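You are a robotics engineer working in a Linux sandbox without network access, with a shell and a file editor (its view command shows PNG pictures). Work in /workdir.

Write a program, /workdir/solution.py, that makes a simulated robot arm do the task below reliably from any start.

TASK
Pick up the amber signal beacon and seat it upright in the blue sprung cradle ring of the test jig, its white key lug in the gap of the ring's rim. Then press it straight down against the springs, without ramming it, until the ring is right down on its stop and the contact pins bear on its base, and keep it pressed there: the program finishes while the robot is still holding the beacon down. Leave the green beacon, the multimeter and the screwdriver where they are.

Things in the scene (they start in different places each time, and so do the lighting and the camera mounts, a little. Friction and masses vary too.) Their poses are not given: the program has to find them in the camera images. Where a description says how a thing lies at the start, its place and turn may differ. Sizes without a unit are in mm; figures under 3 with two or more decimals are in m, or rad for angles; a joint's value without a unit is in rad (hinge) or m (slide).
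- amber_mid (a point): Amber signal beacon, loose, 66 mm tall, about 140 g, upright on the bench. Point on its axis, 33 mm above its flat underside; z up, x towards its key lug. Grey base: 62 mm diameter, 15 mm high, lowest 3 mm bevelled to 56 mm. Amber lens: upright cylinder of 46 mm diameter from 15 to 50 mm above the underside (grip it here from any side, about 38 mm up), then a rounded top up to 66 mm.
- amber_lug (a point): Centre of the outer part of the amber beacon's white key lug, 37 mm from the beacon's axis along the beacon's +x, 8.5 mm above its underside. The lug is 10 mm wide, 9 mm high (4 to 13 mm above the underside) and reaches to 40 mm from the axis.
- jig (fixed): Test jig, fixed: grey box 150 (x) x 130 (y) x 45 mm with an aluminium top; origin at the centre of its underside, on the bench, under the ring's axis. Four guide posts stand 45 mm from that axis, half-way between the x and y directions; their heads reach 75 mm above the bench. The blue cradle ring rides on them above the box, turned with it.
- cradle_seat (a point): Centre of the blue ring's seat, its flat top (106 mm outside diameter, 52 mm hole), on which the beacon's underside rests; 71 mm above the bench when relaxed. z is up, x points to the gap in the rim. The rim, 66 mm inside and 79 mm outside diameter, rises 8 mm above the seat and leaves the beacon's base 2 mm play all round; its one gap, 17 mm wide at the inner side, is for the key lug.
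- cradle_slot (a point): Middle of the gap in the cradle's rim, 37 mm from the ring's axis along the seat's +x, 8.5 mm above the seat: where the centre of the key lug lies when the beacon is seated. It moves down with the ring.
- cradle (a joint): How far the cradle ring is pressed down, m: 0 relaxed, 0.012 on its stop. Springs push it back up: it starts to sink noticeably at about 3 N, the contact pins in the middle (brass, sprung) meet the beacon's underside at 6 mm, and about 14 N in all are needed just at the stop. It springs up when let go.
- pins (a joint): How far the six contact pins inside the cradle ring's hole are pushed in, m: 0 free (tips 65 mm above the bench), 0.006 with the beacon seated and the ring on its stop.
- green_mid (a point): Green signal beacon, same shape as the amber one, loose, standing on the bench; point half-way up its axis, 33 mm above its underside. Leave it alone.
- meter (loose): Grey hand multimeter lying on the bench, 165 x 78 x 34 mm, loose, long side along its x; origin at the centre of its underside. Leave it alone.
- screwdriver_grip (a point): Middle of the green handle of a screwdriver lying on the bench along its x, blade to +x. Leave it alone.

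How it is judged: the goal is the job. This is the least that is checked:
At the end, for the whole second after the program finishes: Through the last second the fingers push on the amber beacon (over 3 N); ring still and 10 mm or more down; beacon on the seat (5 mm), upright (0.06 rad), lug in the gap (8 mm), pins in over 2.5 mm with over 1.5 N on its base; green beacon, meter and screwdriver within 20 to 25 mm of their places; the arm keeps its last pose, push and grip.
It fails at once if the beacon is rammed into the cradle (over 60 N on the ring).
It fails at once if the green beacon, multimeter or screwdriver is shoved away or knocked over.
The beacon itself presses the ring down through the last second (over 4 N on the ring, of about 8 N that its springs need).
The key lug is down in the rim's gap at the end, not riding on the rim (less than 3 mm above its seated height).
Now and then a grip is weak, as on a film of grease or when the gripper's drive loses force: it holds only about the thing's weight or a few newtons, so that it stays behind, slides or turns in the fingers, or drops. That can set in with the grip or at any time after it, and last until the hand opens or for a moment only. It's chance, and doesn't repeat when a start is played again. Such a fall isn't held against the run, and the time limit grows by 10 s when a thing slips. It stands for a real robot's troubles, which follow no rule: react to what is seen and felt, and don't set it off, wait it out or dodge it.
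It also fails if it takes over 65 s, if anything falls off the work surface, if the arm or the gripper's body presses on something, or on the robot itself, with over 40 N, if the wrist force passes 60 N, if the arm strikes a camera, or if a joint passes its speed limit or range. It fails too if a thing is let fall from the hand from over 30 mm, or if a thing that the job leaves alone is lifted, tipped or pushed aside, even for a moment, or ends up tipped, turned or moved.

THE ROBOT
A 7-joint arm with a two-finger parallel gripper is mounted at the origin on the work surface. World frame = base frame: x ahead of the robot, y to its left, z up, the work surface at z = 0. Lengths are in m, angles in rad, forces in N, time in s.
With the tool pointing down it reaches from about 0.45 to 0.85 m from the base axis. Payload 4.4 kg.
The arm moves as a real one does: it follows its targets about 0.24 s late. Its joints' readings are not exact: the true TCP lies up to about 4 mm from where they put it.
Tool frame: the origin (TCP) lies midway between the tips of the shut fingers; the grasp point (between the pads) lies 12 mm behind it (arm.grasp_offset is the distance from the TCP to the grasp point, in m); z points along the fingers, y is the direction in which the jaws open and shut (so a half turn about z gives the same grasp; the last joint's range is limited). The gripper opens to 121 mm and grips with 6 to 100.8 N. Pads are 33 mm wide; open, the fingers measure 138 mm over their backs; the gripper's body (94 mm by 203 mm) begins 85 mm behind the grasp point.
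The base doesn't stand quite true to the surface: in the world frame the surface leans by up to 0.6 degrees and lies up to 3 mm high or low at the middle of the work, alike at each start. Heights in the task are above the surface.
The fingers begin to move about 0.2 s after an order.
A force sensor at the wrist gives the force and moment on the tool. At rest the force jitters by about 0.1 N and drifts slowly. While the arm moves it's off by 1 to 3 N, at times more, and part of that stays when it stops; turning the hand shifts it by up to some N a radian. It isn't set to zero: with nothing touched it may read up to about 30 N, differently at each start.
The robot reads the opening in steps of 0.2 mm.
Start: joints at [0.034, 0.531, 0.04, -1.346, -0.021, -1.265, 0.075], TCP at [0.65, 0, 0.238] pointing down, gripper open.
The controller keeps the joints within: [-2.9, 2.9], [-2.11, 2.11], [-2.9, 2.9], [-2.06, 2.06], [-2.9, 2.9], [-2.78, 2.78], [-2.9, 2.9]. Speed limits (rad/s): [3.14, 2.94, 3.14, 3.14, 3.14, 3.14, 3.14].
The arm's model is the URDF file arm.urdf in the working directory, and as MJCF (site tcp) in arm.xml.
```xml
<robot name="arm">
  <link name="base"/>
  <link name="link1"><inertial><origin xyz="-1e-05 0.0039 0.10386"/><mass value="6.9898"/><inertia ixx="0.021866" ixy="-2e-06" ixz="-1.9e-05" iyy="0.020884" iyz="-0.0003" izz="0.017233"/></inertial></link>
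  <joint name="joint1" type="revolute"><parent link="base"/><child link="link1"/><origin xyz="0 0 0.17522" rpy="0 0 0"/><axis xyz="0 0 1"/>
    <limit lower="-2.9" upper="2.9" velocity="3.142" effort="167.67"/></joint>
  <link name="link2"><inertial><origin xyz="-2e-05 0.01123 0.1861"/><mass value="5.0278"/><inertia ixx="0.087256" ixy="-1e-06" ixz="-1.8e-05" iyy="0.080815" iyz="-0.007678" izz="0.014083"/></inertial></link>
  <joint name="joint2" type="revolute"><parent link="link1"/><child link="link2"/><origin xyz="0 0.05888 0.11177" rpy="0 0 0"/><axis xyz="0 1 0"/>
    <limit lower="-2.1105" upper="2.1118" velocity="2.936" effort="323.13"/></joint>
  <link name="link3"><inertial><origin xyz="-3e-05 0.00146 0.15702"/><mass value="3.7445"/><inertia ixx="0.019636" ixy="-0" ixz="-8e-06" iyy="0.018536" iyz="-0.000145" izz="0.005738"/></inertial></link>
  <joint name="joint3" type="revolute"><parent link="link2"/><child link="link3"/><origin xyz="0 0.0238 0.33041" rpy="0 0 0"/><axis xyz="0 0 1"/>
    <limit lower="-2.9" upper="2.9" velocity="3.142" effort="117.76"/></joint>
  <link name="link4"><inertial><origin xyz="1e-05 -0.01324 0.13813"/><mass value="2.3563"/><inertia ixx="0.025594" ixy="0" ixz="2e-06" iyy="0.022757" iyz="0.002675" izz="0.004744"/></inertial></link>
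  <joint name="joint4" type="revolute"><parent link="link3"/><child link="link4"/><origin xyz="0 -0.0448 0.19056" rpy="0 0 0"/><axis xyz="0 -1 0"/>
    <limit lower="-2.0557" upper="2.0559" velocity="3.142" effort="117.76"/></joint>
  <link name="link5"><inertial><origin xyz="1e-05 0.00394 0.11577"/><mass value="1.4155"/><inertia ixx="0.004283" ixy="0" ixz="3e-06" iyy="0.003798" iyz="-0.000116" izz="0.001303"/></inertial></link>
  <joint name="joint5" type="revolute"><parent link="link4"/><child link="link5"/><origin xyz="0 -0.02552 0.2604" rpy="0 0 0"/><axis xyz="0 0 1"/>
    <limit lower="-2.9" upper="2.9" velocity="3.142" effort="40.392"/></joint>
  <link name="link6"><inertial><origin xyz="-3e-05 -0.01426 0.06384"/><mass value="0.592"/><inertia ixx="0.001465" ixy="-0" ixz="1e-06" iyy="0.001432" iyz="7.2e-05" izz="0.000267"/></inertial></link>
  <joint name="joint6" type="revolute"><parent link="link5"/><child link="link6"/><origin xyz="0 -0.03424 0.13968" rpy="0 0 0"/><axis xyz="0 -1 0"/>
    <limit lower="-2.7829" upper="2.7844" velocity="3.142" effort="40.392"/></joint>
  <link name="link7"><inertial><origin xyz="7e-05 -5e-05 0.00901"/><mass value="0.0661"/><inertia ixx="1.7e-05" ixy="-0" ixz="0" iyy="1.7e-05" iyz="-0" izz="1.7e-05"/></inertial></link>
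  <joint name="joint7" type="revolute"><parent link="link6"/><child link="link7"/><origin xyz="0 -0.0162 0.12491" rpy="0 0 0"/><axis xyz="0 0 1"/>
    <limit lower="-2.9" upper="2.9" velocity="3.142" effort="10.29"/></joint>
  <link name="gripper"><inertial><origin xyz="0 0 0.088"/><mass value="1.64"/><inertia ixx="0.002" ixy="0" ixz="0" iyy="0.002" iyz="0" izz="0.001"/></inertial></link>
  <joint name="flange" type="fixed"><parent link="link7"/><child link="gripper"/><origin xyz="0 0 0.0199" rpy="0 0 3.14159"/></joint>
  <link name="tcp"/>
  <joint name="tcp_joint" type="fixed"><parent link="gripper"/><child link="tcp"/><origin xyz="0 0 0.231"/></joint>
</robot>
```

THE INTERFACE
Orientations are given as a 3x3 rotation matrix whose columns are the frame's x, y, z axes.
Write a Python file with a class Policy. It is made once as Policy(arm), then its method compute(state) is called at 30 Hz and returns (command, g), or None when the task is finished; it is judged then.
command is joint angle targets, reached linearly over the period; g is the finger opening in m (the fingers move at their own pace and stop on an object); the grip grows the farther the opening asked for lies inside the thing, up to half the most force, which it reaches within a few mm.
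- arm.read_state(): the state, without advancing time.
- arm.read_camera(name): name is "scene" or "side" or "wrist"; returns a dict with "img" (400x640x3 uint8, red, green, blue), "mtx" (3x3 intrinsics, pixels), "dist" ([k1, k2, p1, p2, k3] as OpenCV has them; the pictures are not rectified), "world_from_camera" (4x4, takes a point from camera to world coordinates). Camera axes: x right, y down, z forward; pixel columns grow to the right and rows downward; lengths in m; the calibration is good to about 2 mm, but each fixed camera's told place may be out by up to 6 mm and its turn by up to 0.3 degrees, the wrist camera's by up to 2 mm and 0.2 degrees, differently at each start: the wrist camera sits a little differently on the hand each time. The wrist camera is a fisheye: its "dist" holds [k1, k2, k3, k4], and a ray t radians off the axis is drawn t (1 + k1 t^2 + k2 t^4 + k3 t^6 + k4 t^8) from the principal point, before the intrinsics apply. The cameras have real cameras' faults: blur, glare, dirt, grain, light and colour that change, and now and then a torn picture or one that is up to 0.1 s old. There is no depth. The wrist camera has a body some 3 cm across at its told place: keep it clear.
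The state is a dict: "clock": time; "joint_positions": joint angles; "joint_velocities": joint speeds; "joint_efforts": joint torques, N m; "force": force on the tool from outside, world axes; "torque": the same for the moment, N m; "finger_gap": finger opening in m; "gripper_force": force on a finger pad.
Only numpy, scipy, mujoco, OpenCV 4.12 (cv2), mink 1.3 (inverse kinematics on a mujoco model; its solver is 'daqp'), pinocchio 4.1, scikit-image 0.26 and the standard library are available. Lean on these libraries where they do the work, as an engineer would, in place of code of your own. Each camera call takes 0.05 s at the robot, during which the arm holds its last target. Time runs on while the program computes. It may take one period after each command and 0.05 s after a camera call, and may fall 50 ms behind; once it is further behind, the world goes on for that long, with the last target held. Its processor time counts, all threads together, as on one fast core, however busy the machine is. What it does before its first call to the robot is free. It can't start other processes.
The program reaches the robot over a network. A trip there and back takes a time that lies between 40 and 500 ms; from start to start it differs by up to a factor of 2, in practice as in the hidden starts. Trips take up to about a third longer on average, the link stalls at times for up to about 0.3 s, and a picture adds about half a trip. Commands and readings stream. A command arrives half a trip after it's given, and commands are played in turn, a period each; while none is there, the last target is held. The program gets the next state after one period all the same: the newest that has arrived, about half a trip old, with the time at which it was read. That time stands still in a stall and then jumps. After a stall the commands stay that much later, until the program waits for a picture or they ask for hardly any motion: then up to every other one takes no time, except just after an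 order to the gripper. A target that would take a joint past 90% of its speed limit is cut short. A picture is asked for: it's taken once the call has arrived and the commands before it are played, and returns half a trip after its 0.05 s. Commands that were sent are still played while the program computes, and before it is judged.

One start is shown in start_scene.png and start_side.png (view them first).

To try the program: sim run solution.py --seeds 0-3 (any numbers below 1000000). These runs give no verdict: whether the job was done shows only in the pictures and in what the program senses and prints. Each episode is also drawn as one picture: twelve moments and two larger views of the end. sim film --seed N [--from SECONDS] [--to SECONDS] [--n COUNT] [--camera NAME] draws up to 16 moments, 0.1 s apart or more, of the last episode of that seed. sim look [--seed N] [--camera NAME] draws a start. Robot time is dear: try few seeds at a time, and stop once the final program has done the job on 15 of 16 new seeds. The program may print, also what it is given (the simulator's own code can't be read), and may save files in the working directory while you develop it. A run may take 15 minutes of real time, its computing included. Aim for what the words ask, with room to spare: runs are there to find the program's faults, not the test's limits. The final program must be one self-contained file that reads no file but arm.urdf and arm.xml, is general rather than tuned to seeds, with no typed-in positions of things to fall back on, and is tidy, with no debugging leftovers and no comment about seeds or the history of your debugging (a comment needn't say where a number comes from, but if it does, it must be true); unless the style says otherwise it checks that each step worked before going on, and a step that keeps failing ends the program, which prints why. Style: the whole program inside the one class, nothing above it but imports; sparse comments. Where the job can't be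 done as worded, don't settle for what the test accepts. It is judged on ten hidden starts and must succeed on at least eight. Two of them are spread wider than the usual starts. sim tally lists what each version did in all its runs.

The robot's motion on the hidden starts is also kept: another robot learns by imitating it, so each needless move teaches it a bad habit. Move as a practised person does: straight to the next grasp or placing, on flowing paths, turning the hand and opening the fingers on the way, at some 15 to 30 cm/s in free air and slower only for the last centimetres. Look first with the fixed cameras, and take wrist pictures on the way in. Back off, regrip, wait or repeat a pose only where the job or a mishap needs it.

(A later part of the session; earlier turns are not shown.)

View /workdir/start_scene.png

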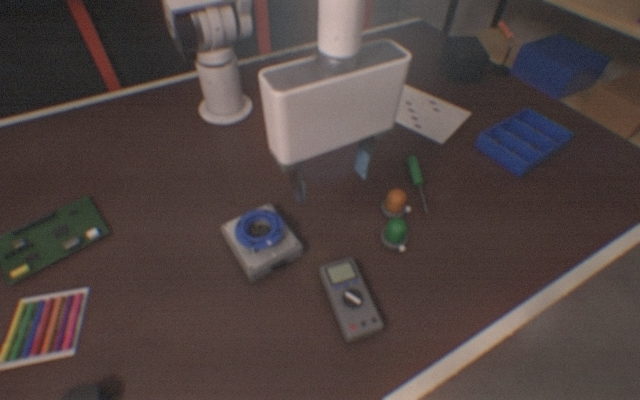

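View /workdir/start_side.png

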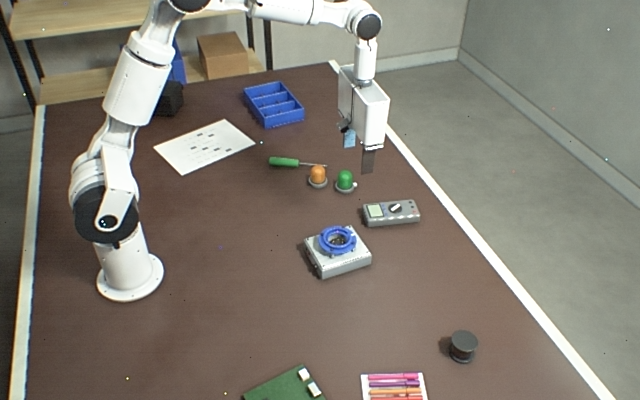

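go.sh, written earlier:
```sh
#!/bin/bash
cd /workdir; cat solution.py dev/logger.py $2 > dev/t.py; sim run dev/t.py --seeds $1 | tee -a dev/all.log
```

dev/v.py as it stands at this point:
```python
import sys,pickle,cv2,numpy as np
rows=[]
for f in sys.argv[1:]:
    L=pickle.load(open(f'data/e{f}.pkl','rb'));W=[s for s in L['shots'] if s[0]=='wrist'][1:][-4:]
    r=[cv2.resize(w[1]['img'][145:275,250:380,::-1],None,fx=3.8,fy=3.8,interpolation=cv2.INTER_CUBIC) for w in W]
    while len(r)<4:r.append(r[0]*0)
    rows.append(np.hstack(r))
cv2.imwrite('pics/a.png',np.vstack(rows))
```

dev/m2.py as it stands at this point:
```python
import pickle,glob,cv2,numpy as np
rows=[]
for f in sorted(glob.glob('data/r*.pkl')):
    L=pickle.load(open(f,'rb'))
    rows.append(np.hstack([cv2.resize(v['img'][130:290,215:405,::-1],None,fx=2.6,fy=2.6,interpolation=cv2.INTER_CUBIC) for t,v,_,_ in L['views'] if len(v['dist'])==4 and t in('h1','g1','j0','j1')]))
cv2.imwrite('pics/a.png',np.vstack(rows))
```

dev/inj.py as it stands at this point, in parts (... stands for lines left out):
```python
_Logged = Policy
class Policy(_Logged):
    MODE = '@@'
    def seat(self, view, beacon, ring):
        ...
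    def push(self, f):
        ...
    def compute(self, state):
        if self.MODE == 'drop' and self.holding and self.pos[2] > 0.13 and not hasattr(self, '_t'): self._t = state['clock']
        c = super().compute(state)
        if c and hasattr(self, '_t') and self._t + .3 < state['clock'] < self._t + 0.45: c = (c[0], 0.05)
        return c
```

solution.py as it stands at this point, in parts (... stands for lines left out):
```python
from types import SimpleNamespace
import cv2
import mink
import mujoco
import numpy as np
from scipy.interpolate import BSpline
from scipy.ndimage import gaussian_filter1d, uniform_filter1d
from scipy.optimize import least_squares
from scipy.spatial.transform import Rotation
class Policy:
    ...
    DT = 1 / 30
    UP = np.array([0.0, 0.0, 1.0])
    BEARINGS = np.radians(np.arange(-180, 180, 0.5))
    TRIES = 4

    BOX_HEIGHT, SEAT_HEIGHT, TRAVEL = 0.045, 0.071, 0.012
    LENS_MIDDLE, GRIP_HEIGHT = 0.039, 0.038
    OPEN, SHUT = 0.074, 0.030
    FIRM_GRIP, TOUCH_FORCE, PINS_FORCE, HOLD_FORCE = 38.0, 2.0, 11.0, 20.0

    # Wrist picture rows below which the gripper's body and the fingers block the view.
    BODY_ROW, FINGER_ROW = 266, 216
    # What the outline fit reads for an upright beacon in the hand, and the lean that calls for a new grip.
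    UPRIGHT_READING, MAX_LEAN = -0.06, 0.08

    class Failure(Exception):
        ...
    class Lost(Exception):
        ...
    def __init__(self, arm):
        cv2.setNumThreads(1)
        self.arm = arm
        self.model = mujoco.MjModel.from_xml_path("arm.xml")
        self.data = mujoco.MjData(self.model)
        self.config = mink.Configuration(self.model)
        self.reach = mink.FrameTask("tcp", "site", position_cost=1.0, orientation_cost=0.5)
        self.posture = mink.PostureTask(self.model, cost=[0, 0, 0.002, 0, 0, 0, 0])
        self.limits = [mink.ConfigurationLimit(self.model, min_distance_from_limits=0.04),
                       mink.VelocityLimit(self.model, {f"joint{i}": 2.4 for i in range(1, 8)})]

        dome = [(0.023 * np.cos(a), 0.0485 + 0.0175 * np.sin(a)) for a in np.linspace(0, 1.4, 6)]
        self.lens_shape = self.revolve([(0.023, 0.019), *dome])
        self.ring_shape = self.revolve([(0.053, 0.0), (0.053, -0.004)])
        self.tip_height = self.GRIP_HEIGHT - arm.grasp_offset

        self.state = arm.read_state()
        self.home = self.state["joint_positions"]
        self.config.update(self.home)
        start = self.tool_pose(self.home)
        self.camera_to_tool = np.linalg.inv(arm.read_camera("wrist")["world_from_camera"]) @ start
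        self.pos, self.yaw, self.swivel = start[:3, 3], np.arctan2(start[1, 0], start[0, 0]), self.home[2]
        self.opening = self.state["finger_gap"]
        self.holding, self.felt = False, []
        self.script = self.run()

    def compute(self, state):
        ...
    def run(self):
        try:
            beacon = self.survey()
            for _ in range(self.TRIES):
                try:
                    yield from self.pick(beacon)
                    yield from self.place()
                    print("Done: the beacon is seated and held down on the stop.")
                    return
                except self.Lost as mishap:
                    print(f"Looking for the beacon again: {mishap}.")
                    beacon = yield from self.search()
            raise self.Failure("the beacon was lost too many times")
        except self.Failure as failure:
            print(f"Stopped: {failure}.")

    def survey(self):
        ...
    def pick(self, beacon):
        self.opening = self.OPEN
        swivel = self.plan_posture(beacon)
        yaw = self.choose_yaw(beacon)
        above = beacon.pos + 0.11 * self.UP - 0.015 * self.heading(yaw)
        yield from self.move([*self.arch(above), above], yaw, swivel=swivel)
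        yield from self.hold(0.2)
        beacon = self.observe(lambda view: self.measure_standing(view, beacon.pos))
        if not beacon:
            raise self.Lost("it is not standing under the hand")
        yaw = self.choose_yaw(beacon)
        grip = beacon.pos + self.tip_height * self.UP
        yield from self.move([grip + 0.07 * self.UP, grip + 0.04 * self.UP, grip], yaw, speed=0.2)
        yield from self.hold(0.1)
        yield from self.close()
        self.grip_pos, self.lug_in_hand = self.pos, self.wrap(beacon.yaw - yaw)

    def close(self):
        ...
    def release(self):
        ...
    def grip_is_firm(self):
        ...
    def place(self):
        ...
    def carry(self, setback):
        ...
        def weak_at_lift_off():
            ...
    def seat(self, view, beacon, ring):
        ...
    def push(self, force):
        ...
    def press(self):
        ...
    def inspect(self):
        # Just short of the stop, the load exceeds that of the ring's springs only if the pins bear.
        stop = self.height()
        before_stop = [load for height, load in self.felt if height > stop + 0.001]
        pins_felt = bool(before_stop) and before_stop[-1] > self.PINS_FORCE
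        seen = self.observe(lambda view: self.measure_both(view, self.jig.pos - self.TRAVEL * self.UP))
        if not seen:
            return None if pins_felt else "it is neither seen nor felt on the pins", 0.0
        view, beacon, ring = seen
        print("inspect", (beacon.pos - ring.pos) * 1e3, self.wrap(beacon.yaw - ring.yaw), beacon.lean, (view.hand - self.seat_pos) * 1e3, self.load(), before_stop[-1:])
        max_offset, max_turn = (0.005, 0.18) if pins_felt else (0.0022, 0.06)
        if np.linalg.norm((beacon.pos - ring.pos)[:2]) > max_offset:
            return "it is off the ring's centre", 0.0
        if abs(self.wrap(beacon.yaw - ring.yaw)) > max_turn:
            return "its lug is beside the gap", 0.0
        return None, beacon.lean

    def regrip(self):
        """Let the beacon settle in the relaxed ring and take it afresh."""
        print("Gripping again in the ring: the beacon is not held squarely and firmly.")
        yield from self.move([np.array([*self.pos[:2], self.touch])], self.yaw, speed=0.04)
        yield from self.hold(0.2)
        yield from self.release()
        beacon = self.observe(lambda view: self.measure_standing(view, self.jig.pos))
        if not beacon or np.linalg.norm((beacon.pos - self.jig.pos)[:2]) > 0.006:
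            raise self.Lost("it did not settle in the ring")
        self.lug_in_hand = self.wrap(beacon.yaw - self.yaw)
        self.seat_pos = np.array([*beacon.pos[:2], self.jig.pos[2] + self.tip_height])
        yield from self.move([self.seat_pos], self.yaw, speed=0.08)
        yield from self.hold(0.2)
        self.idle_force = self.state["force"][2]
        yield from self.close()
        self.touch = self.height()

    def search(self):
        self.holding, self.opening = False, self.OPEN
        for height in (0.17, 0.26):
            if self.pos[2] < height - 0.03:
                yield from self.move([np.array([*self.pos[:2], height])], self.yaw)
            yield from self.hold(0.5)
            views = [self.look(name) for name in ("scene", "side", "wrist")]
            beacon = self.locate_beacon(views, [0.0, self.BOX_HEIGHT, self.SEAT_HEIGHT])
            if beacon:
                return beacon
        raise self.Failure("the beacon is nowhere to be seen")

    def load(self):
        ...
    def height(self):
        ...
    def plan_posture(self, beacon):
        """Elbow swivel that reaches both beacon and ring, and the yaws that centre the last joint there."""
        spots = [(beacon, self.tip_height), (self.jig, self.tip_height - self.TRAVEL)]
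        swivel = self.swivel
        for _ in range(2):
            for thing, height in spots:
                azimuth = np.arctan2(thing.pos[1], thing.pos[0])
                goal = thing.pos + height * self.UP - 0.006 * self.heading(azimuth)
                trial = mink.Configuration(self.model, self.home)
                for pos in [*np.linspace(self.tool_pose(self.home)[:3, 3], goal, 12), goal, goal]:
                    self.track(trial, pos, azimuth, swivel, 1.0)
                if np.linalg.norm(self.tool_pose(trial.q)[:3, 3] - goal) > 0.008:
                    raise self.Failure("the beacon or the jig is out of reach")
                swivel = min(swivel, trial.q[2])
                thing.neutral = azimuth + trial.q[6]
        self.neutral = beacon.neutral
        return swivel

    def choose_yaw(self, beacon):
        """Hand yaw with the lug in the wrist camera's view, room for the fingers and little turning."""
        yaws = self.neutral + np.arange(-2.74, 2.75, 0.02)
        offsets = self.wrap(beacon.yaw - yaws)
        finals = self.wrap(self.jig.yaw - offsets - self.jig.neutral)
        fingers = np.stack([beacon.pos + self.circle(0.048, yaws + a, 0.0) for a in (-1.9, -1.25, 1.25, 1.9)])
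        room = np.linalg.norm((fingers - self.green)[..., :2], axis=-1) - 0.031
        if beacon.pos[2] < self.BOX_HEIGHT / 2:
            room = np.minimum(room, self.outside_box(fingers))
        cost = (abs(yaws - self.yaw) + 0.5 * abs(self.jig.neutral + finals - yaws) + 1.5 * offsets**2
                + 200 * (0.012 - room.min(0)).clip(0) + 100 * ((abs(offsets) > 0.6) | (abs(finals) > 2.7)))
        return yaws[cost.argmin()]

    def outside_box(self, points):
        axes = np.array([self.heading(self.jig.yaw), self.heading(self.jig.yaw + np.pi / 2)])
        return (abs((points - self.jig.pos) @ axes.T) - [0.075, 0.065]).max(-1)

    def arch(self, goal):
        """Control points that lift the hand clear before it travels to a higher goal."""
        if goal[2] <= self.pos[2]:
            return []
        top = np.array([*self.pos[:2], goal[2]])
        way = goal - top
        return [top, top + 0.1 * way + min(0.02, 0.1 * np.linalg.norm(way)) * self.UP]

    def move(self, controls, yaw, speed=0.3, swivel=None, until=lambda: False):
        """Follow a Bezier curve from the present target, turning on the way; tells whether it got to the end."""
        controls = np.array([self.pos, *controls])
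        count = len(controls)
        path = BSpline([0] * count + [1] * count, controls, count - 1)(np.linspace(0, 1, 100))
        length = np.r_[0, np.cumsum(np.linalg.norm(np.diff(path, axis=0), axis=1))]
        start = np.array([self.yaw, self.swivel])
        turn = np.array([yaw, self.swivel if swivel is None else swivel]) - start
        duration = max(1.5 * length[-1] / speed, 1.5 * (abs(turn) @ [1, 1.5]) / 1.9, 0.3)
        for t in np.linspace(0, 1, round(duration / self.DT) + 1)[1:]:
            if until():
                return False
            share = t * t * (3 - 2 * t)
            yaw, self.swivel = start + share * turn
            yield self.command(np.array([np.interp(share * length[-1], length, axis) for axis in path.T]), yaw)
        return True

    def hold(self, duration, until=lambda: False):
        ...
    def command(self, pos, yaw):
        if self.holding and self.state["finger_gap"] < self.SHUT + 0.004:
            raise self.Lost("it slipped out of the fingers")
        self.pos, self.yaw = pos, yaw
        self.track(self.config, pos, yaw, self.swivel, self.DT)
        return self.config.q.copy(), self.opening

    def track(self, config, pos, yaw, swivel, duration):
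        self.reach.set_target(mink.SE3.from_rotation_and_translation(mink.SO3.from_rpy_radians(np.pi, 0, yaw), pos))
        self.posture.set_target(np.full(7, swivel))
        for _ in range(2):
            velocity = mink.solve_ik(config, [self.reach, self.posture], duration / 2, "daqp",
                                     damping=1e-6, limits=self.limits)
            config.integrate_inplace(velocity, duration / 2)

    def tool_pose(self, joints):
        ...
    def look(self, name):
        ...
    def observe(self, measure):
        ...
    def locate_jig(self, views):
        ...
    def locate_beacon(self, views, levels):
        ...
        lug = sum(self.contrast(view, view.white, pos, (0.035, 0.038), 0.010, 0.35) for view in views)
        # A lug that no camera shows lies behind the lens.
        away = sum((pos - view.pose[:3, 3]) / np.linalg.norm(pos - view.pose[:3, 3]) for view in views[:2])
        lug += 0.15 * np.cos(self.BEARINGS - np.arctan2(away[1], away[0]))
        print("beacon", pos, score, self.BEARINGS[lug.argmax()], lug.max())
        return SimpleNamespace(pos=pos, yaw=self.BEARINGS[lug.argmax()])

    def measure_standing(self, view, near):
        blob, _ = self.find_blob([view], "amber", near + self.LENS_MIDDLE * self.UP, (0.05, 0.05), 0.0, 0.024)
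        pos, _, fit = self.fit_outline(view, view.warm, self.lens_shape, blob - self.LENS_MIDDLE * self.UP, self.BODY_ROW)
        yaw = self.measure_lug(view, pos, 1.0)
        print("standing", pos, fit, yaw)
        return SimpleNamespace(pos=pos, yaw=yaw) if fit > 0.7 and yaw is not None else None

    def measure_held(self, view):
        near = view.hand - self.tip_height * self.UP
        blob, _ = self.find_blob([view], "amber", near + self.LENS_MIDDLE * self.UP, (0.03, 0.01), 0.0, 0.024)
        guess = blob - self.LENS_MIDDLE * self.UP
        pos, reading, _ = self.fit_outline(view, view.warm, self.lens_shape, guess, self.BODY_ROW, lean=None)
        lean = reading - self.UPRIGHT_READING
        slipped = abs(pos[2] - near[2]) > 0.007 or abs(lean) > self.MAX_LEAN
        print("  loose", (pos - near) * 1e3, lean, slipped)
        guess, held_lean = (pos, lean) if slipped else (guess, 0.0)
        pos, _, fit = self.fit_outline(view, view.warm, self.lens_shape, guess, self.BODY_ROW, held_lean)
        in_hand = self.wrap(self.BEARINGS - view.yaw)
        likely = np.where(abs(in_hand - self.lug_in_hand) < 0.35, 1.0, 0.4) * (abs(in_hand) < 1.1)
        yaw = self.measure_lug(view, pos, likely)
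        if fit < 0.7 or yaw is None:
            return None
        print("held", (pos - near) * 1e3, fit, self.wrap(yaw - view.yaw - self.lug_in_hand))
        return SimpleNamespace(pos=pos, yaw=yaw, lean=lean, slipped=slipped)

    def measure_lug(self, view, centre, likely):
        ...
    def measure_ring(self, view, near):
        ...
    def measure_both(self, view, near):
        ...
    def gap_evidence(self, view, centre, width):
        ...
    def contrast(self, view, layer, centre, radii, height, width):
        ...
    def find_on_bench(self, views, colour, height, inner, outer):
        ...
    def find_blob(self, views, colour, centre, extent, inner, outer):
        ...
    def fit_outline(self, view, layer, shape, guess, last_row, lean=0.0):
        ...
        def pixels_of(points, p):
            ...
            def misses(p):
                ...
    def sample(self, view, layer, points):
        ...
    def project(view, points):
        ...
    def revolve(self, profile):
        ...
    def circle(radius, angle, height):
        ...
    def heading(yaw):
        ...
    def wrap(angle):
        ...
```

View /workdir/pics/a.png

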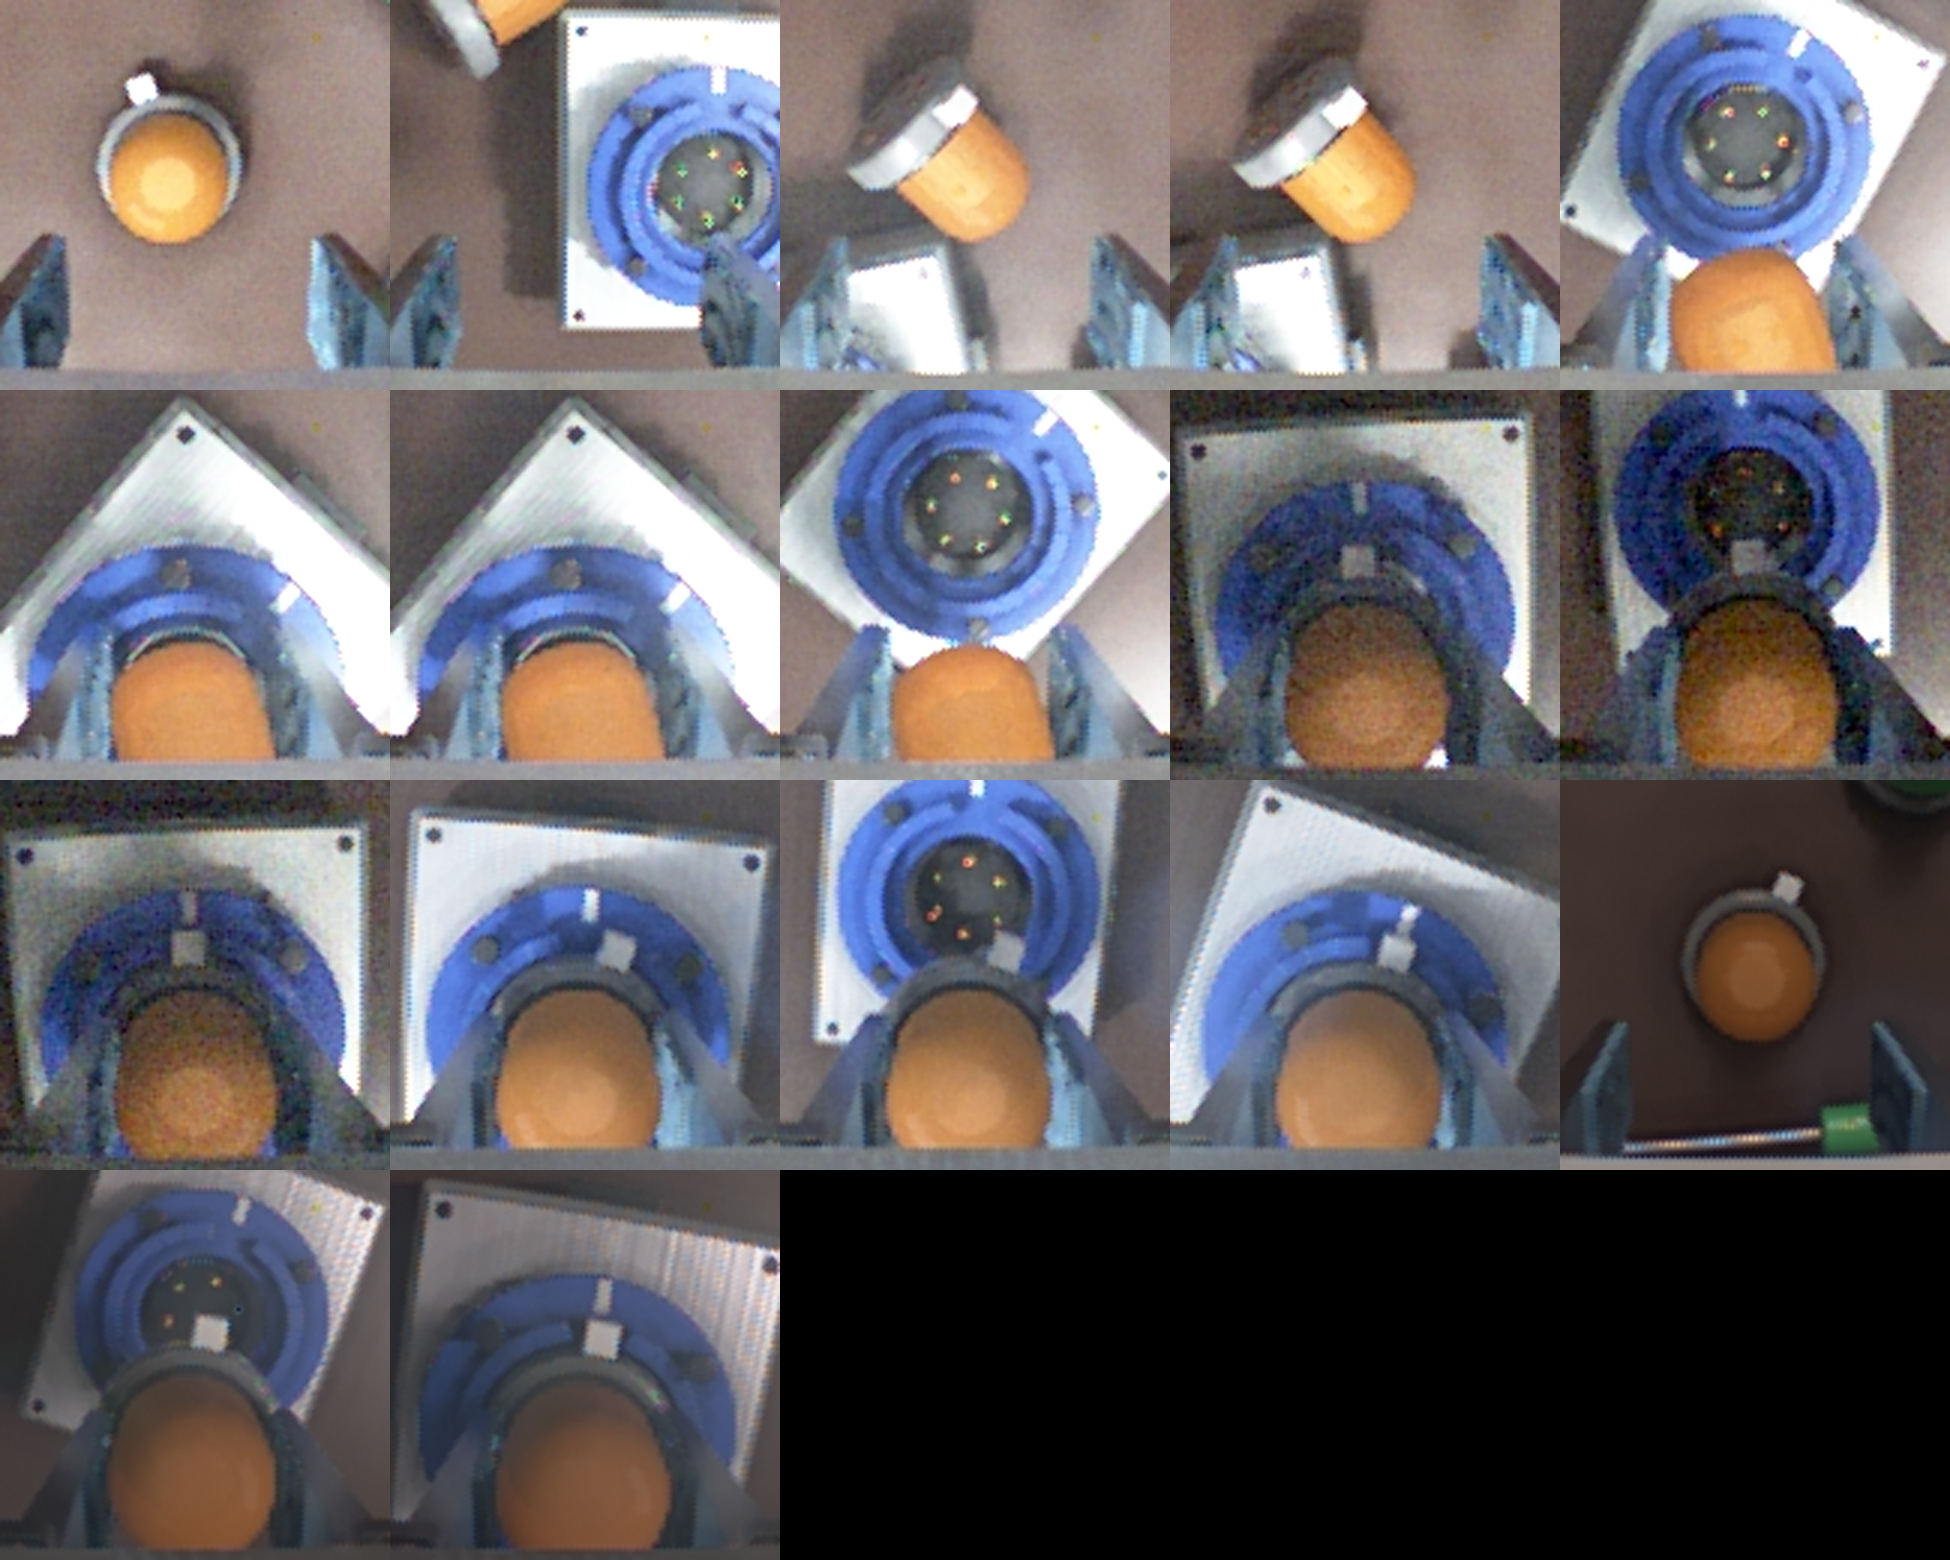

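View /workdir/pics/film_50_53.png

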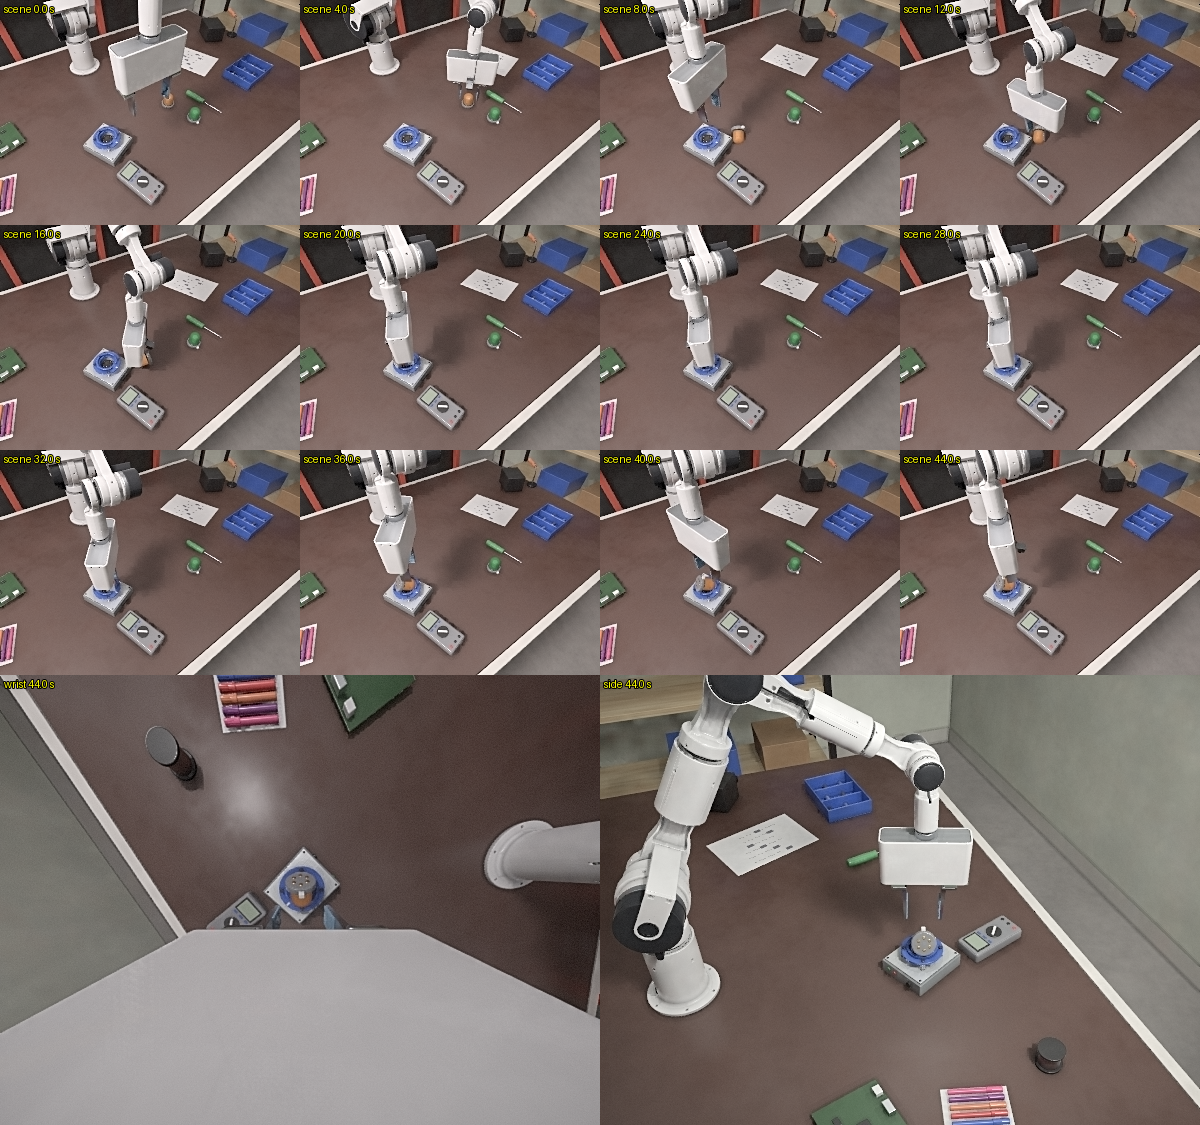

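```bash
cd /workdir; python - <<'E'
s=open('solution.py').read()
def R(a,b):
    global s
    assert s.count(a)==1,a
    s=s.replace(a,b)
def B(a,b,new):
    global s
    i=s.index(a);j=s.index(b,i);s=s[:i]+new+s[j:]
R("38.0, 2.0, 11.0, 20.0","38.0, 2.0, 12.3, 20.0")
R("(0.005, 0.18) if","(0.0045, 0.13) if")
R("    OPEN, SHUT =","    LYING_LEAN, LYING_HEIGHT = 1.8, 0.025\n    OPEN, SHUT =")
R("""        self.pos, self.yaw, self.swivel = start[:3, 3], np.arctan2(start[1, 0], start[0, 0]), self.home[2]
""","""        self.pos, self.yaw = start[:3, 3], np.arctan2(start[1, 0], start[0, 0])
        self.pitch, self.swivel = 0.0, self.home[2]
""")
R("""            beacon = self.survey()
""","""            beacon = self.survey()
            self.free_spot = beacon.pos
""")
R("""        beacon = self.observe(lambda view: self.measure_standing(view, beacon.pos))
        if not beacon:
            raise self.Lost("it is not standing under the hand")
""","""        beacon = self.observe(lambda view: self.measure_loose(view, beacon.pos))
        if not beacon:
            raise self.Lost("it cannot be made out under the hand")
        if beacon.lying:
            yield from self.stand_up(beacon)
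            raise self.Lost("it had toppled and has been set back on its base")
""")
R("""self.measure_standing(view, self.jig.pos))
        if not beacon or np""","""self.measure_loose(view, self.jig.pos))
        if not beacon or beacon.lying or np""")
R("""    def search(self):""",'''    def stand_up(self, beacon):
        """Take the toppled beacon with the hand leaning one way and set it down leaning the other."""
        yaw = self.neutral + self.wrap(2 * (beacon.yaw - self.neutral)) / 2
        if beacon.pos[2] > self.BOX_HEIGHT or self.finger_room(beacon.pos, np.array([yaw]))[0] < 0:
            raise self.Failure("the beacon has toppled where the fingers cannot take it")
        side = np.sign(np.cos(yaw - beacon.yaw))
        dome = self.heading(beacon.yaw)
        lean = next((a for a in (0.45, 0.3, 0.15) if np.hypot(*(beacon.pos + 0.38 * a * dome)[:2]) > 0.48), 0.0)
        back = np.sin(lean) * dome + np.cos(lean) * self.UP
        grip = beacon.pos - self.arm.grasp_offset * back
        yield from self.move([grip + 0.09 * back], yaw, pitch=side * lean)
        yield from self.move([grip], yaw, speed=0.12, pitch=side * lean)
        yield from self.hold(0.2)
        yield from self.close()

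        # The hand leans across the line to the base, on the side with more room for its body.
        azimuth = np.arctan2(self.free_spot[1], self.free_spot[0])
        bearing = max(azimuth + np.array([-1.6, -1.25, 1.25, 1.6]), key=lambda b: min(
            np.hypot(*(self.free_spot + 0.12 * self.heading(b) - thing)[:2]) for thing in (self.green, self.jig.pos)))
        yaw = azimuth + self.wrap(bearing - azimuth + (np.pi if side > 0 else 0.0))
        lean = min(1.45 - lean, 1.1)
        back = np.sin(lean) * self.heading(bearing) + np.cos(lean) * self.UP
        grip = self.free_spot + 0.052 * self.UP - self.arm.grasp_offset * back
        above = grip + 0.11 * self.UP
        yield from self.move([*self.arch(above), above], yaw, pitch=-side * lean)
        yield from self.move([grip], yaw, speed=0.15, pitch=-side * lean)
        yield from self.hold(0.2)
        yield from self.release()
        yield from self.move([grip + 0.05 * back + 0.06 * self.UP], yaw, pitch=-side * lean)
        yield from self.move([above + 0.02 * self.UP], yaw)

    def search(self):''')
B("        fingers = np.stack(","    def outside_box",'''        cost = (abs(yaws - self.yaw) + 0.5 * abs(self.jig.neutral + finals - yaws) + 1.5 * offsets**2
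                + 200 * (0.012 - self.finger_room(beacon.pos, yaws)).clip(0)
                + 100 * ((abs(offsets) > 0.6) | (abs(finals) > 2.7)))
        return yaws[cost.argmin()]

    def finger_room(self, pos, yaws):
        """For each yaw, how far the open fingers stay from the green beacon and the jig's box."""
        corners = np.stack([pos + self.circle(0.048, yaws + a, 0.0) for a in (-1.9, -1.25, 1.25, 1.9)])
        room = np.linalg.norm((corners - self.green)[..., :2], axis=-1) - 0.031
        if pos[2] < self.BOX_HEIGHT - 0.01:
            room = np.minimum(room, self.outside_box(corners))
        return room.min(0)

''')
R("speed=0.3, swivel=None,","speed=0.3, pitch=0.0, swivel=None,")
R("np.array([self.yaw, self.swivel])","np.array([self.yaw, self.pitch, self.swivel])")
R("np.array([yaw, self.swivel if","np.array([yaw, pitch, self.swivel if")
R("@ [1, 1.5]","@ [1, 2.5, 1.5]")
R("yaw, self.swivel = start","yaw, self.pitch, self.swivel = start")
R("self.track(trial, pos, azimuth, swivel","self.track(trial, pos, azimuth, 0.0, swivel")
R("self.track(self.config, pos, yaw, self.swivel","self.track(self.config, pos, yaw, self.pitch, self.swivel")
B("    def track(","        self.posture.set_target(np",'''    def track(self, config, pos, yaw, pitch, swivel, duration):
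        rotation = mink.SO3.from_rpy_radians(np.pi, pitch, yaw)
        self.reach.set_target(mink.SE3.from_rotation_and_translation(rotation, pos))
''')
B("    def measure_standing","    def measure_held",'''    def measure_loose(self, view, near):
        blob, _ = self.find_blob([view], "amber", near + self.LENS_MIDDLE * self.UP, (0.05, 0.05), 0.0, 0.024)
        guess = blob - self.LENS_MIDDLE * self.UP
        pos, _, fit = self.fit_outline(view, view.warm, self.lens_shape, guess, self.BODY_ROW)
        print("standing", pos, fit)
        if fit < 0.88:
            lying, lying_fit = self.measure_lying(view, guess + self.LYING_HEIGHT * self.UP)
            print("lying", lying, lying_fit)
            if lying_fit > max(fit, 0.7):
                return lying
        yaw = self.measure_lug(view, pos, 1.0)
        return SimpleNamespace(pos=pos, yaw=yaw, lying=False) if fit > 0.75 and yaw is not None else None

    def measure_lying(self, view, guess):
        """The toppled beacon's grip point and the bearing of its dome, and how well they fit."""
        def fit_at(yaw):
            shape = Rotation.from_euler("yz", [self.LYING_LEAN, yaw]).apply(self.lens_shape - 0.041 * self.UP)
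            return self.fit_outline(view, view.warm, shape, guess, self.BODY_ROW)

        yaws = self.BEARINGS[::36]
        fits = np.array([fit_at(yaw)[2] for yaw in yaws])
        yaw = np.angle(np.sum(np.exp(25 * fits + 1j * yaws)))
        pos, _, fit = fit_at(yaw)
        return SimpleNamespace(pos=pos, yaw=yaw, lying=True), fit

''')
open('solution.py','w').write(s)
E
cat > dev/ly.py <<'E'
import sys;sys.path.insert(0,'.')
import pickle,glob,numpy as np,time
from types import SimpleNamespace as N
from solution import Policy
np.set_printoptions(precision=3,suppress=True,linewidth=200)
class A:
    grasp_offset=.012
    def read_state(s): return dict(st,finger_gap=.045,gripper_force=50)
    def read_camera(s,n): return cur
for f,ks,near in (('89c055',(3,4),[.617,-.03,0]),('89c055',(1,),[.53,.207,0]),('02ffe8',(1,),[.596,.231,0])):
    W=[s for s in pickle.load(open(f'data/e{f}.pkl','rb'))['shots'] if s[0]=='wrist'];cur,st=W[0][1:3];P=Policy(A());st0,c0=st,cur
    for k in ks:
        _,cur,st,P.yaw=W[k];v=P.look('wrist');t=time.process_time();P.measure_loose(v,np.array(near));print('  L',P.measure_lying(v,np.array(near)+[0,0,.025]),v.yaw,time.process_time()-t)
st,cur=st0,c0
rng=np.random.default_rng(1)
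for it in range(60):
    P=Policy(A());P.free_spot=rng.uniform(.45,.72)*P.heading(rng.uniform(.15,.55));P.jig=N(pos=rng.uniform(.43,.65)*P.heading(rng.uniform(-.45,-.1))+[0,0,.071],yaw=0.)
    P.green=P.free_spot+.13*P.heading(rng.uniform(-3,3));u=rng.uniform(.2,.6)
    b=N(pos=(P.free_spot*(1-u)+P.jig.pos*u)*[1,1,0],yaw=rng.uniform(-3.14,3.14));l=N(pos=b.pos+[0,0,.025],yaw=rng.uniform(-3.14,3.14),lying=True);P.observe=lambda m:l
    Q=[];E=[]
    try:
        for q,_ in P.pick(b):
            T=P.tool_pose(q);Q.append(q);E.append([np.linalg.norm(T[:3,3]-P.pos)*1e3,P.data.xpos[5:8,2].min()])
    except P.Failure as f: print(f);continue
    except P.Lost: pass
    Q=np.array(Q);v=abs(np.diff(Q,axis=0)).max(0)*30;E=np.array(E)
    if E[:,0].max()>2 or v.max()>2.39: print(np.linalg.norm(b.pos).round(2),np.linalg.norm(P.free_spot).round(2),E[:,0].max().round(1),E[:,1].min().round(2),v,abs(Q).max(0),Q[-1])
E
python dev/ly.py
```

```text
standing [ 0.615 -0.028 -0.008] 0.6333333333333333
lying namespace(pos=array([ 0.617, -0.035,  0.012]), yaw=np.float64(-2.177125793783107), lying=True) 0.8555555555555555
  L (namespace(pos=array([ 0.617, -0.035,  0.012]), yaw=np.float64(-2.188633512924833), lying=True), np.float64(0.8666666666666667)) 1.798662526381938 0.6696789790000002
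standing [ 0.615 -0.028 -0.008] 0.7222222222222222
lying namespace(pos=array([ 0.617, -0.035,  0.012]), yaw=np.float64(-2.227421802542954), lying=True) 0.8888888888888888
  L (namespace(pos=array([ 0.617, -0.035,  0.012]), yaw=np.float64(-2.227421802542954), lying=True), np.float64(0.8888888888888888)) 1.8384933215244812 0.4760576579999998
standing [ 0.524  0.204 -0.001] 1.0
  L (namespace(pos=array([0.527, 0.2  , 0.021]), yaw=np.float64(-0.9733256742704497), lying=True), np.float64(0.6777777777777778)) 2.343745893162348 0.31616378099999976
standing [ 0.603  0.226 -0.   ] 0.9
  L (namespace(pos=array([0.599, 0.226, 0.028]), yaw=np.float64(-0.1695023772615476), lying=True), np.float64(0.6)) 0.0018074211548947394 0.33828295200000014
the beacon has toppled where the fingers cannot take it
0.56 0.61 17.2 0.18 [1.024 0.369 1.148 0.411 1.111 0.631 2.4  ] [1.02  0.983 0.178 2.016 0.917 1.453 2.447] [ 0.505  0.505  0.04  -1.562 -0.022 -1.075 -1.535]
the beacon has toppled where the fingers cannot take it
the beacon has toppled where the fingers cannot take it
the beacon has toppled where the fingers cannot take it
the beacon has toppled where the fingers cannot take it
the beacon has toppled where the fingers cannot take it
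the beacon has toppled where the fingers cannot take it
the beacon has toppled where the fingers cannot take it
the beacon has toppled where the fingers cannot take it
0.49 0.55 5.8 0.18 [1.417 0.395 1.502 0.708 1.064 0.753 2.4  ] [0.687 0.947 0.522 2.016 0.915 1.637 2.337] [ 0.665  0.43  -0.046 -1.696  0.023 -1.017  1.666]
0.55 0.56 15.9 0.18 [1.035 0.393 1.084 0.537 1.015 0.765 2.4  ] [0.374 0.936 0.176 2.016 0.866 1.622 2.466] [ 0.348  0.421  0.04  -1.702 -0.019 -1.018  1.704]
the beacon has toppled where the fingers cannot take it
```

```bash
cd /workdir; cat > dev/ly2.py <<'E'
exec(open('dev/ly.py').read().split('for f,ks')[0])
import cv2
from scipy.spatial.transform import Rotation
W=[s for s in pickle.load(open('data/e89c055.pkl','rb'))['shots'] if s[0]=='wrist'];cur,st=W[0][1:3];P=Policy(A())
_,cur,st,P.yaw=W[3];v=P.look('wrist');r=[]
for yaw in P.BEARINGS[::36]:
    sh=Rotation.from_euler("yz", [1.8, yaw]).apply(P.lens_shape - 0.041 * P.UP)
    p,_,f=P.fit_outline(v,v.warm,sh,np.array([.617,-.03,.025]),266);print(round(yaw,2),p,round(f,2))
    im=cv2.resize(cur['img'][155:245,265:355,::-1],None,fx=4,fy=4,interpolation=cv2.INTER_CUBIC)
    cv2.polylines(im,[cv2.convexHull(np.int32((P.project(v,sh+p)+.5-[265,155])*4))],True,(0,255,0));cv2.putText(im,'%.2f %.2f'%(yaw,f),(5,20),0,.6,(255,255,255));r.append(im)
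cv2.imwrite('pics/a.png',np.vstack([np.hstack(r[i:i+5]) for i in (0,5)]))
E
python dev/ly2.py
```

View /workdir/pics/a.png

```text
-3.14 [ 0.616 -0.032  0.019] 0.53
-2.83 [ 0.615 -0.031  0.019] 0.37
-2.51 [ 0.616 -0.033  0.015] 0.54
-2.2 [ 0.617 -0.034  0.012] 0.89
-1.88 [ 0.618 -0.032  0.015] 0.57
-1.57 [ 0.616 -0.029  0.021] 0.49
-1.26 [ 0.616 -0.029  0.021] 0.49
-0.94 [ 0.615 -0.03   0.02 ] 0.5
-0.63 [ 0.614 -0.029  0.024] 0.7
-0.31 [ 0.616 -0.03   0.019] 0.53
0.0 [ 0.615 -0.031  0.021] 0.51
0.31 [ 0.614 -0.031  0.023] 0.47
0.63 [ 0.615 -0.031  0.022] 0.53
0.94 [ 0.617 -0.034  0.016] 0.81
1.26 [ 0.617 -0.033  0.018] 0.59
1.57 [ 0.617 -0.032  0.018] 0.46
1.88 [ 0.618 -0.033  0.017] 0.43
2.2 [ 0.618 -0.032  0.018] 0.42
2.51 [ 0.618 -0.031  0.021] 0.43
2.83 [ 0.617 -0.032  0.019] 0.41
```

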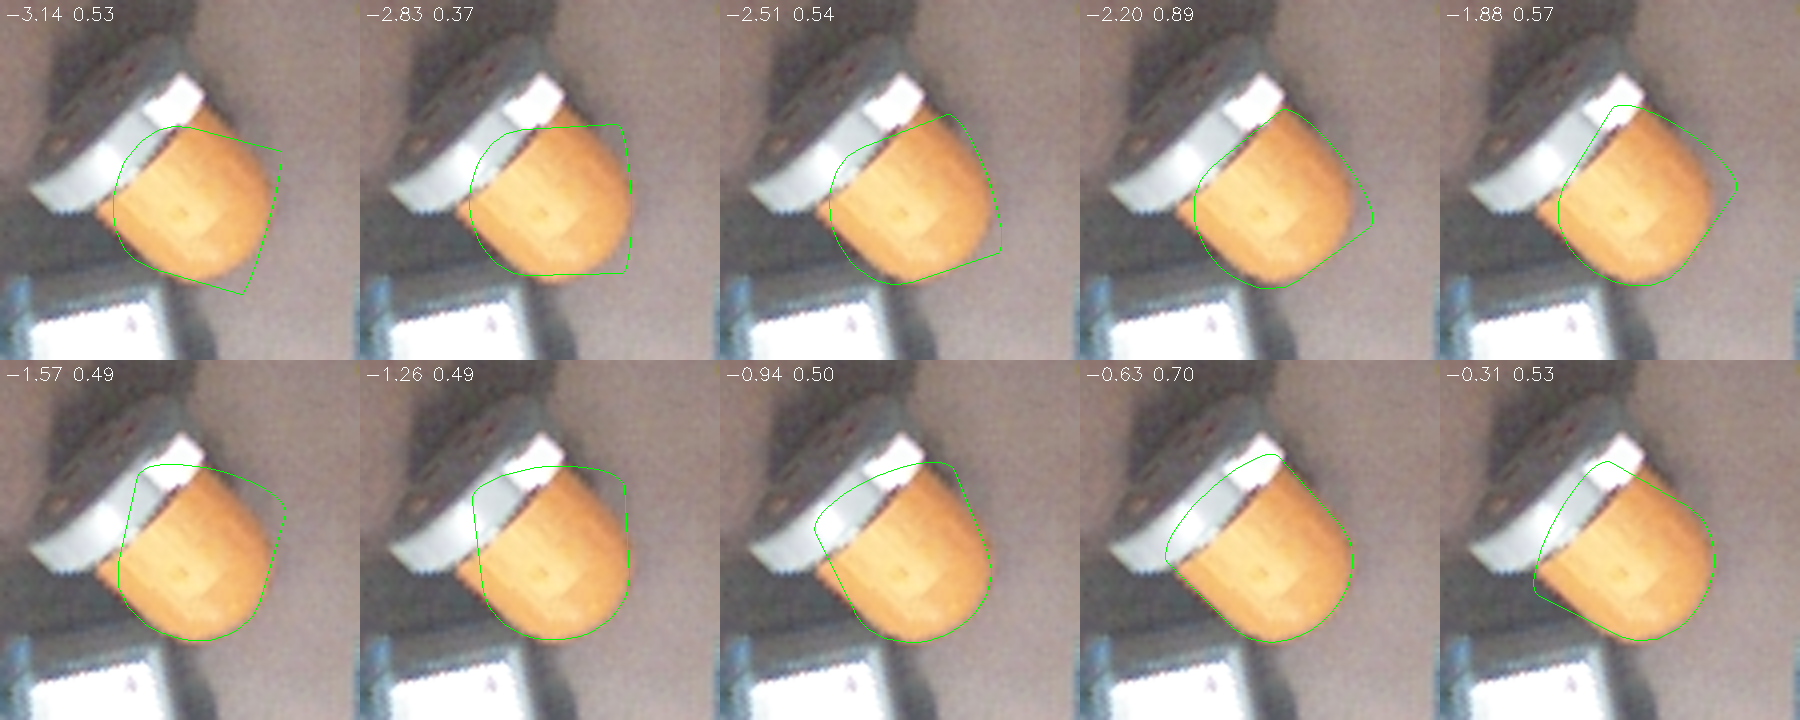

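```bash
cd /workdir; python - <<'E'
s=open('solution.py').read()
def R(a,b):
    global s
    assert s.count(a)==1,a
    s=s.replace(a,b)
def B(a,b,new):
    global s
    i=s.index(a);j=s.index(b,i);s=s[:i]+new+s[j:]
B("    def measure_loose","    def measure_held",'''    def measure_loose(self, view, near):
        blob, _ = self.find_blob([view], "amber", near + self.LENS_MIDDLE * self.UP, (0.05, 0.05), 0.0, 0.024)
        guess = blob - self.LENS_MIDDLE * self.UP
        pos, _, fit = self.fit_outline(view, view.warm, self.lens_shape, guess, self.BODY_ROW)
        print("standing", pos, fit)
        if self.disturbed and fit < 0.82:
            return self.measure_lying(view, blob)
        yaw = self.measure_lug(view, pos, 1.0)
        return SimpleNamespace(pos=pos, yaw=yaw, lying=False) if fit > 0.7 and yaw is not None else None

    def measure_lying(self, view, blob):
        """The toppled beacon's grip point and the bearing of its dome, which is away from the grey base."""
        around = blob + self.circle(np.linspace(0.025, 0.035, 5)[:, None], self.BEARINGS, 0.005)
        grey = uniform_filter1d(self.sample(view, view.white, around).mean(0), len(self.BEARINGS) // 4, mode="wrap")
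        guess = blob + (self.LYING_HEIGHT - self.LENS_MIDDLE) * self.UP
        options = []
        for yaw in self.BEARINGS[grey.argmax()] + np.pi + np.linspace(-0.45, 0.45, 7):
            shape = Rotation.from_euler("yz", [self.LYING_LEAN, yaw]).apply(self.lens_shape - 0.041 * self.UP)
            pos, _, fit = self.fit_outline(view, view.warm, shape, guess, self.BODY_ROW)
            options.append((fit, yaw, np.array([*pos[:2], guess[2]])))
        fit, yaw, pos = max(options, key=lambda option: option[0])
        print("lying", [(round(o[0], 2), round(o[1], 2)) for o in options], pos)
        return SimpleNamespace(pos=pos, yaw=yaw, lying=True) if fit > 0.55 else None

''')
R("self.holding, self.felt = False, []","self.holding, self.disturbed, self.felt = False, False, []")
R('''    def search(self):
        self.holding, self.opening = False, self.OPEN''','''    def search(self):
        self.holding, self.disturbed, self.opening = False, True, self.OPEN''')
R("if not beacon or beacon.lying or np","if not beacon or beacon.lying or np")
open('solution.py','w').write(s)
E
sed -i 's/P.measure_loose(v,np.array(near));print(.*$/P.disturbed=True;print(P.measure_loose(v,np.array(near)))/; s/range(60)/range(0)/' dev/ly.py; python dev/ly.py
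sed "s/@@/drop/; s/self._t + .3 </self._t + .05 </; s/self._t + 0.45/self._t + 0.2/" dev/inj.py > dev/inj_.py;  dev/go.sh 54-57 dev/inj_.py | grep -v -E "^    (jig|ring|  loose|held)|printed"
```

```text
standing [ 0.615 -0.028 -0.008] 0.6333333333333333
lying [(np.float64(0.52), np.float64(5.29)), (np.float64(0.48), np.float64(5.44)), (np.float64(0.63), np.float64(5.59)), (np.float64(0.69), np.float64(5.74)), (np.float64(0.58), np.float64(5.89)), (np.float64(0.51), np.float64(6.04)), (np.float64(0.53), np.float64(6.19))] [ 0.615 -0.029  0.025]
namespace(pos=array([ 0.615, -0.029,  0.025]), yaw=np.float64(5.742133239061344), lying=True)
standing [ 0.615 -0.028 -0.008] 0.7222222222222222
lying [(np.float64(0.47), np.float64(5.25)), (np.float64(0.53), np.float64(5.4)), (np.float64(0.57), np.float64(5.55)), (np.float64(0.68), np.float64(5.7)), (np.float64(0.62), np.float64(5.85)), (np.float64(0.49), np.float64(6.0)), (np.float64(0.46), np.float64(6.15))] [ 0.614 -0.029  0.025]
namespace(pos=array([ 0.614, -0.029,  0.025]), yaw=np.float64(5.698500007761486), lying=True)
standing [ 0.524  0.204 -0.001] 1.0
namespace(pos=array([ 0.524,  0.204, -0.001]), yaw=np.float64(2.670353755551324), lying=False)
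standing [ 0.603  0.226 -0.   ] 0.9
namespace(pos=array([ 0.603,  0.226, -0.   ]), yaw=np.float64(0.03490658503988659), lying=False)
seed 54: ran (19.93 s, 0.28 s of it while the program computed)
  peaks (forces smoothed over 0.04 s; joint_speed as a share of its limit): {'wrist_N': 25.3, 'joint_speed': 0.4}
    beacon [0.473 0.303 0.   ] 0.28203517 2.4609142453120048 0.5927639
    standing [ 0.4765  0.298  -0.0019] 1.0
    Looking for the beacon again: it slipped out of the fingers.
    beacon [0.482 0.204 0.   ] 0.32691053 2.0420352248333655 1.6832576
    standing [ 0.4842  0.2012 -0.0024] 1.0
    inspect [ 1.0064 -0.2612 -2.3565] 0.008726646259971549 0.0028885977924543935 [  0.4703  -0.2419 -12.5338] 25.960207892150272 [np.float64(12.858185153867964)]
    Done: the beacon is seated and held down on the stop.
    log data/ee122c0.pkl end 18.2
seed 55: ran (12.28 s, 0.27 s of it while the program computed)
  peaks (forces smoothed over 0.04 s; joint_speed as a share of its limit): {'wrist_N': 8.82, 'joint_speed': 0.48}
    beacon [0.5   0.246 0.   ] 0.19850141 -1.4049900478554354 0.9051963
    standing [ 0.5038  0.2304 -0.0035] 0.9222222222222223
    Looking for the beacon again: it slipped out of the fingers.
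    beacon [0.542 0.204 0.   ] 0.16108115 2.748893571891069 0.73954946
    standing [ 0.5358  0.208  -0.0083] 0.6666666666666666
    lying [(np.float64(0.47), np.float64(0.3)), (np.float64(0.52), np.float64(0.45)), (np.float64(0.6), np.float64(0.6)), (np.float64(0.62), np.float64(0.75)), (np.float64(0.81), np.float64(0.9)), (np.float64(0.69), np.float64(1.05)), (np.float64(0.57), np.float64(1.2))] [0.5383 0.2064 0.025 ]
    Stopped: the beacon has toppled where the fingers cannot take it.
    log data/eff62af.pkl end 10.3083
seed 56: stopped at 9.68 s: the force at the wrist passed 60 N (9.68 s, 0.12 s of it while the program computed)
  peaks (forces smoothed over 0.04 s; joint_speed as a share of its limit): {'wrist_N': 65.82, 'joint_speed': 0.52}
    beacon [0.632 0.177 0.   ] 0.23849785 2.705260340591211 0.56723034
    standing [ 0.6309  0.1715 -0.0025] 0.9888888888888889
    Looking for the beacon again: it slipped out of the fingers.
    beacon [0.686 0.081 0.   ] 0.261166 2.2863813201125716 0.33570462
    standing [ 0.6825  0.0849 -0.0113] 0.8444444444444444
seed 57: ran (35.16 s, 0.29 s of it while the program computed)
  peaks (forces smoothed over 0.04 s; joint_speed as a share of its limit): {'wrist_N': 22.95, 'joint_speed': 0.56}
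    beacon [0.41  0.264 0.   ] 0.13820574 2.5132741228718345 0.78283113
    standing [ 0.4101  0.2652 -0.0024] 0.9777777777777777
    Looking for the beacon again: it slipped out of the fingers.
    beacon [0.539 0.171 0.   ] 0.35110635 0.6806784082777885 0.34120518
    standing [ 0.5381  0.1806 -0.0027] 0.6
    lying [(np.float64(0.4), np.float64(-0.42)), (np.float64(0.41), np.float64(-0.27)), (np.float64(0.46), np.float64(-0.12)), (np.float64(0.64), np.float64(0.03)), (np.float64(0.96), np.float64(0.18)), (np.float64(0.8), np.float64(0.33)), (np.float64(0.56), np.float64(0.48))] [0.5354 0.1788 0.025 ]
    Looking for the beacon again: it had toppled and has been set back on its base.
    beacon [0.401 0.267 0.   ] 0.3530422 1.2217304763960306 1.0534153
    standing [ 0.4022  0.2699 -0.0017] 0.9777777777777777
    inspect [ 0.9717 -0.2798 -1.2827] 0.008726646259971549 0.007713167702476688 [  0.3944  -0.0238 -11.2765] 23.56978152171676 [np.float64(13.03639306714081)]
    Done: the beacon is seated and held down on the stop.
    log data/e0fd731.pkl end 33.5083
seed 54 drawn, picture: /workdir/pics/film_54_54.png
seed 55 drawn, picture: /workdir/pics/film_54_55.png
seed 56 drawn, picture: /workdir/pics/film_54_56.png
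seed 57 drawn, picture: /workdir/pics/film_54_57.png
4 run
```

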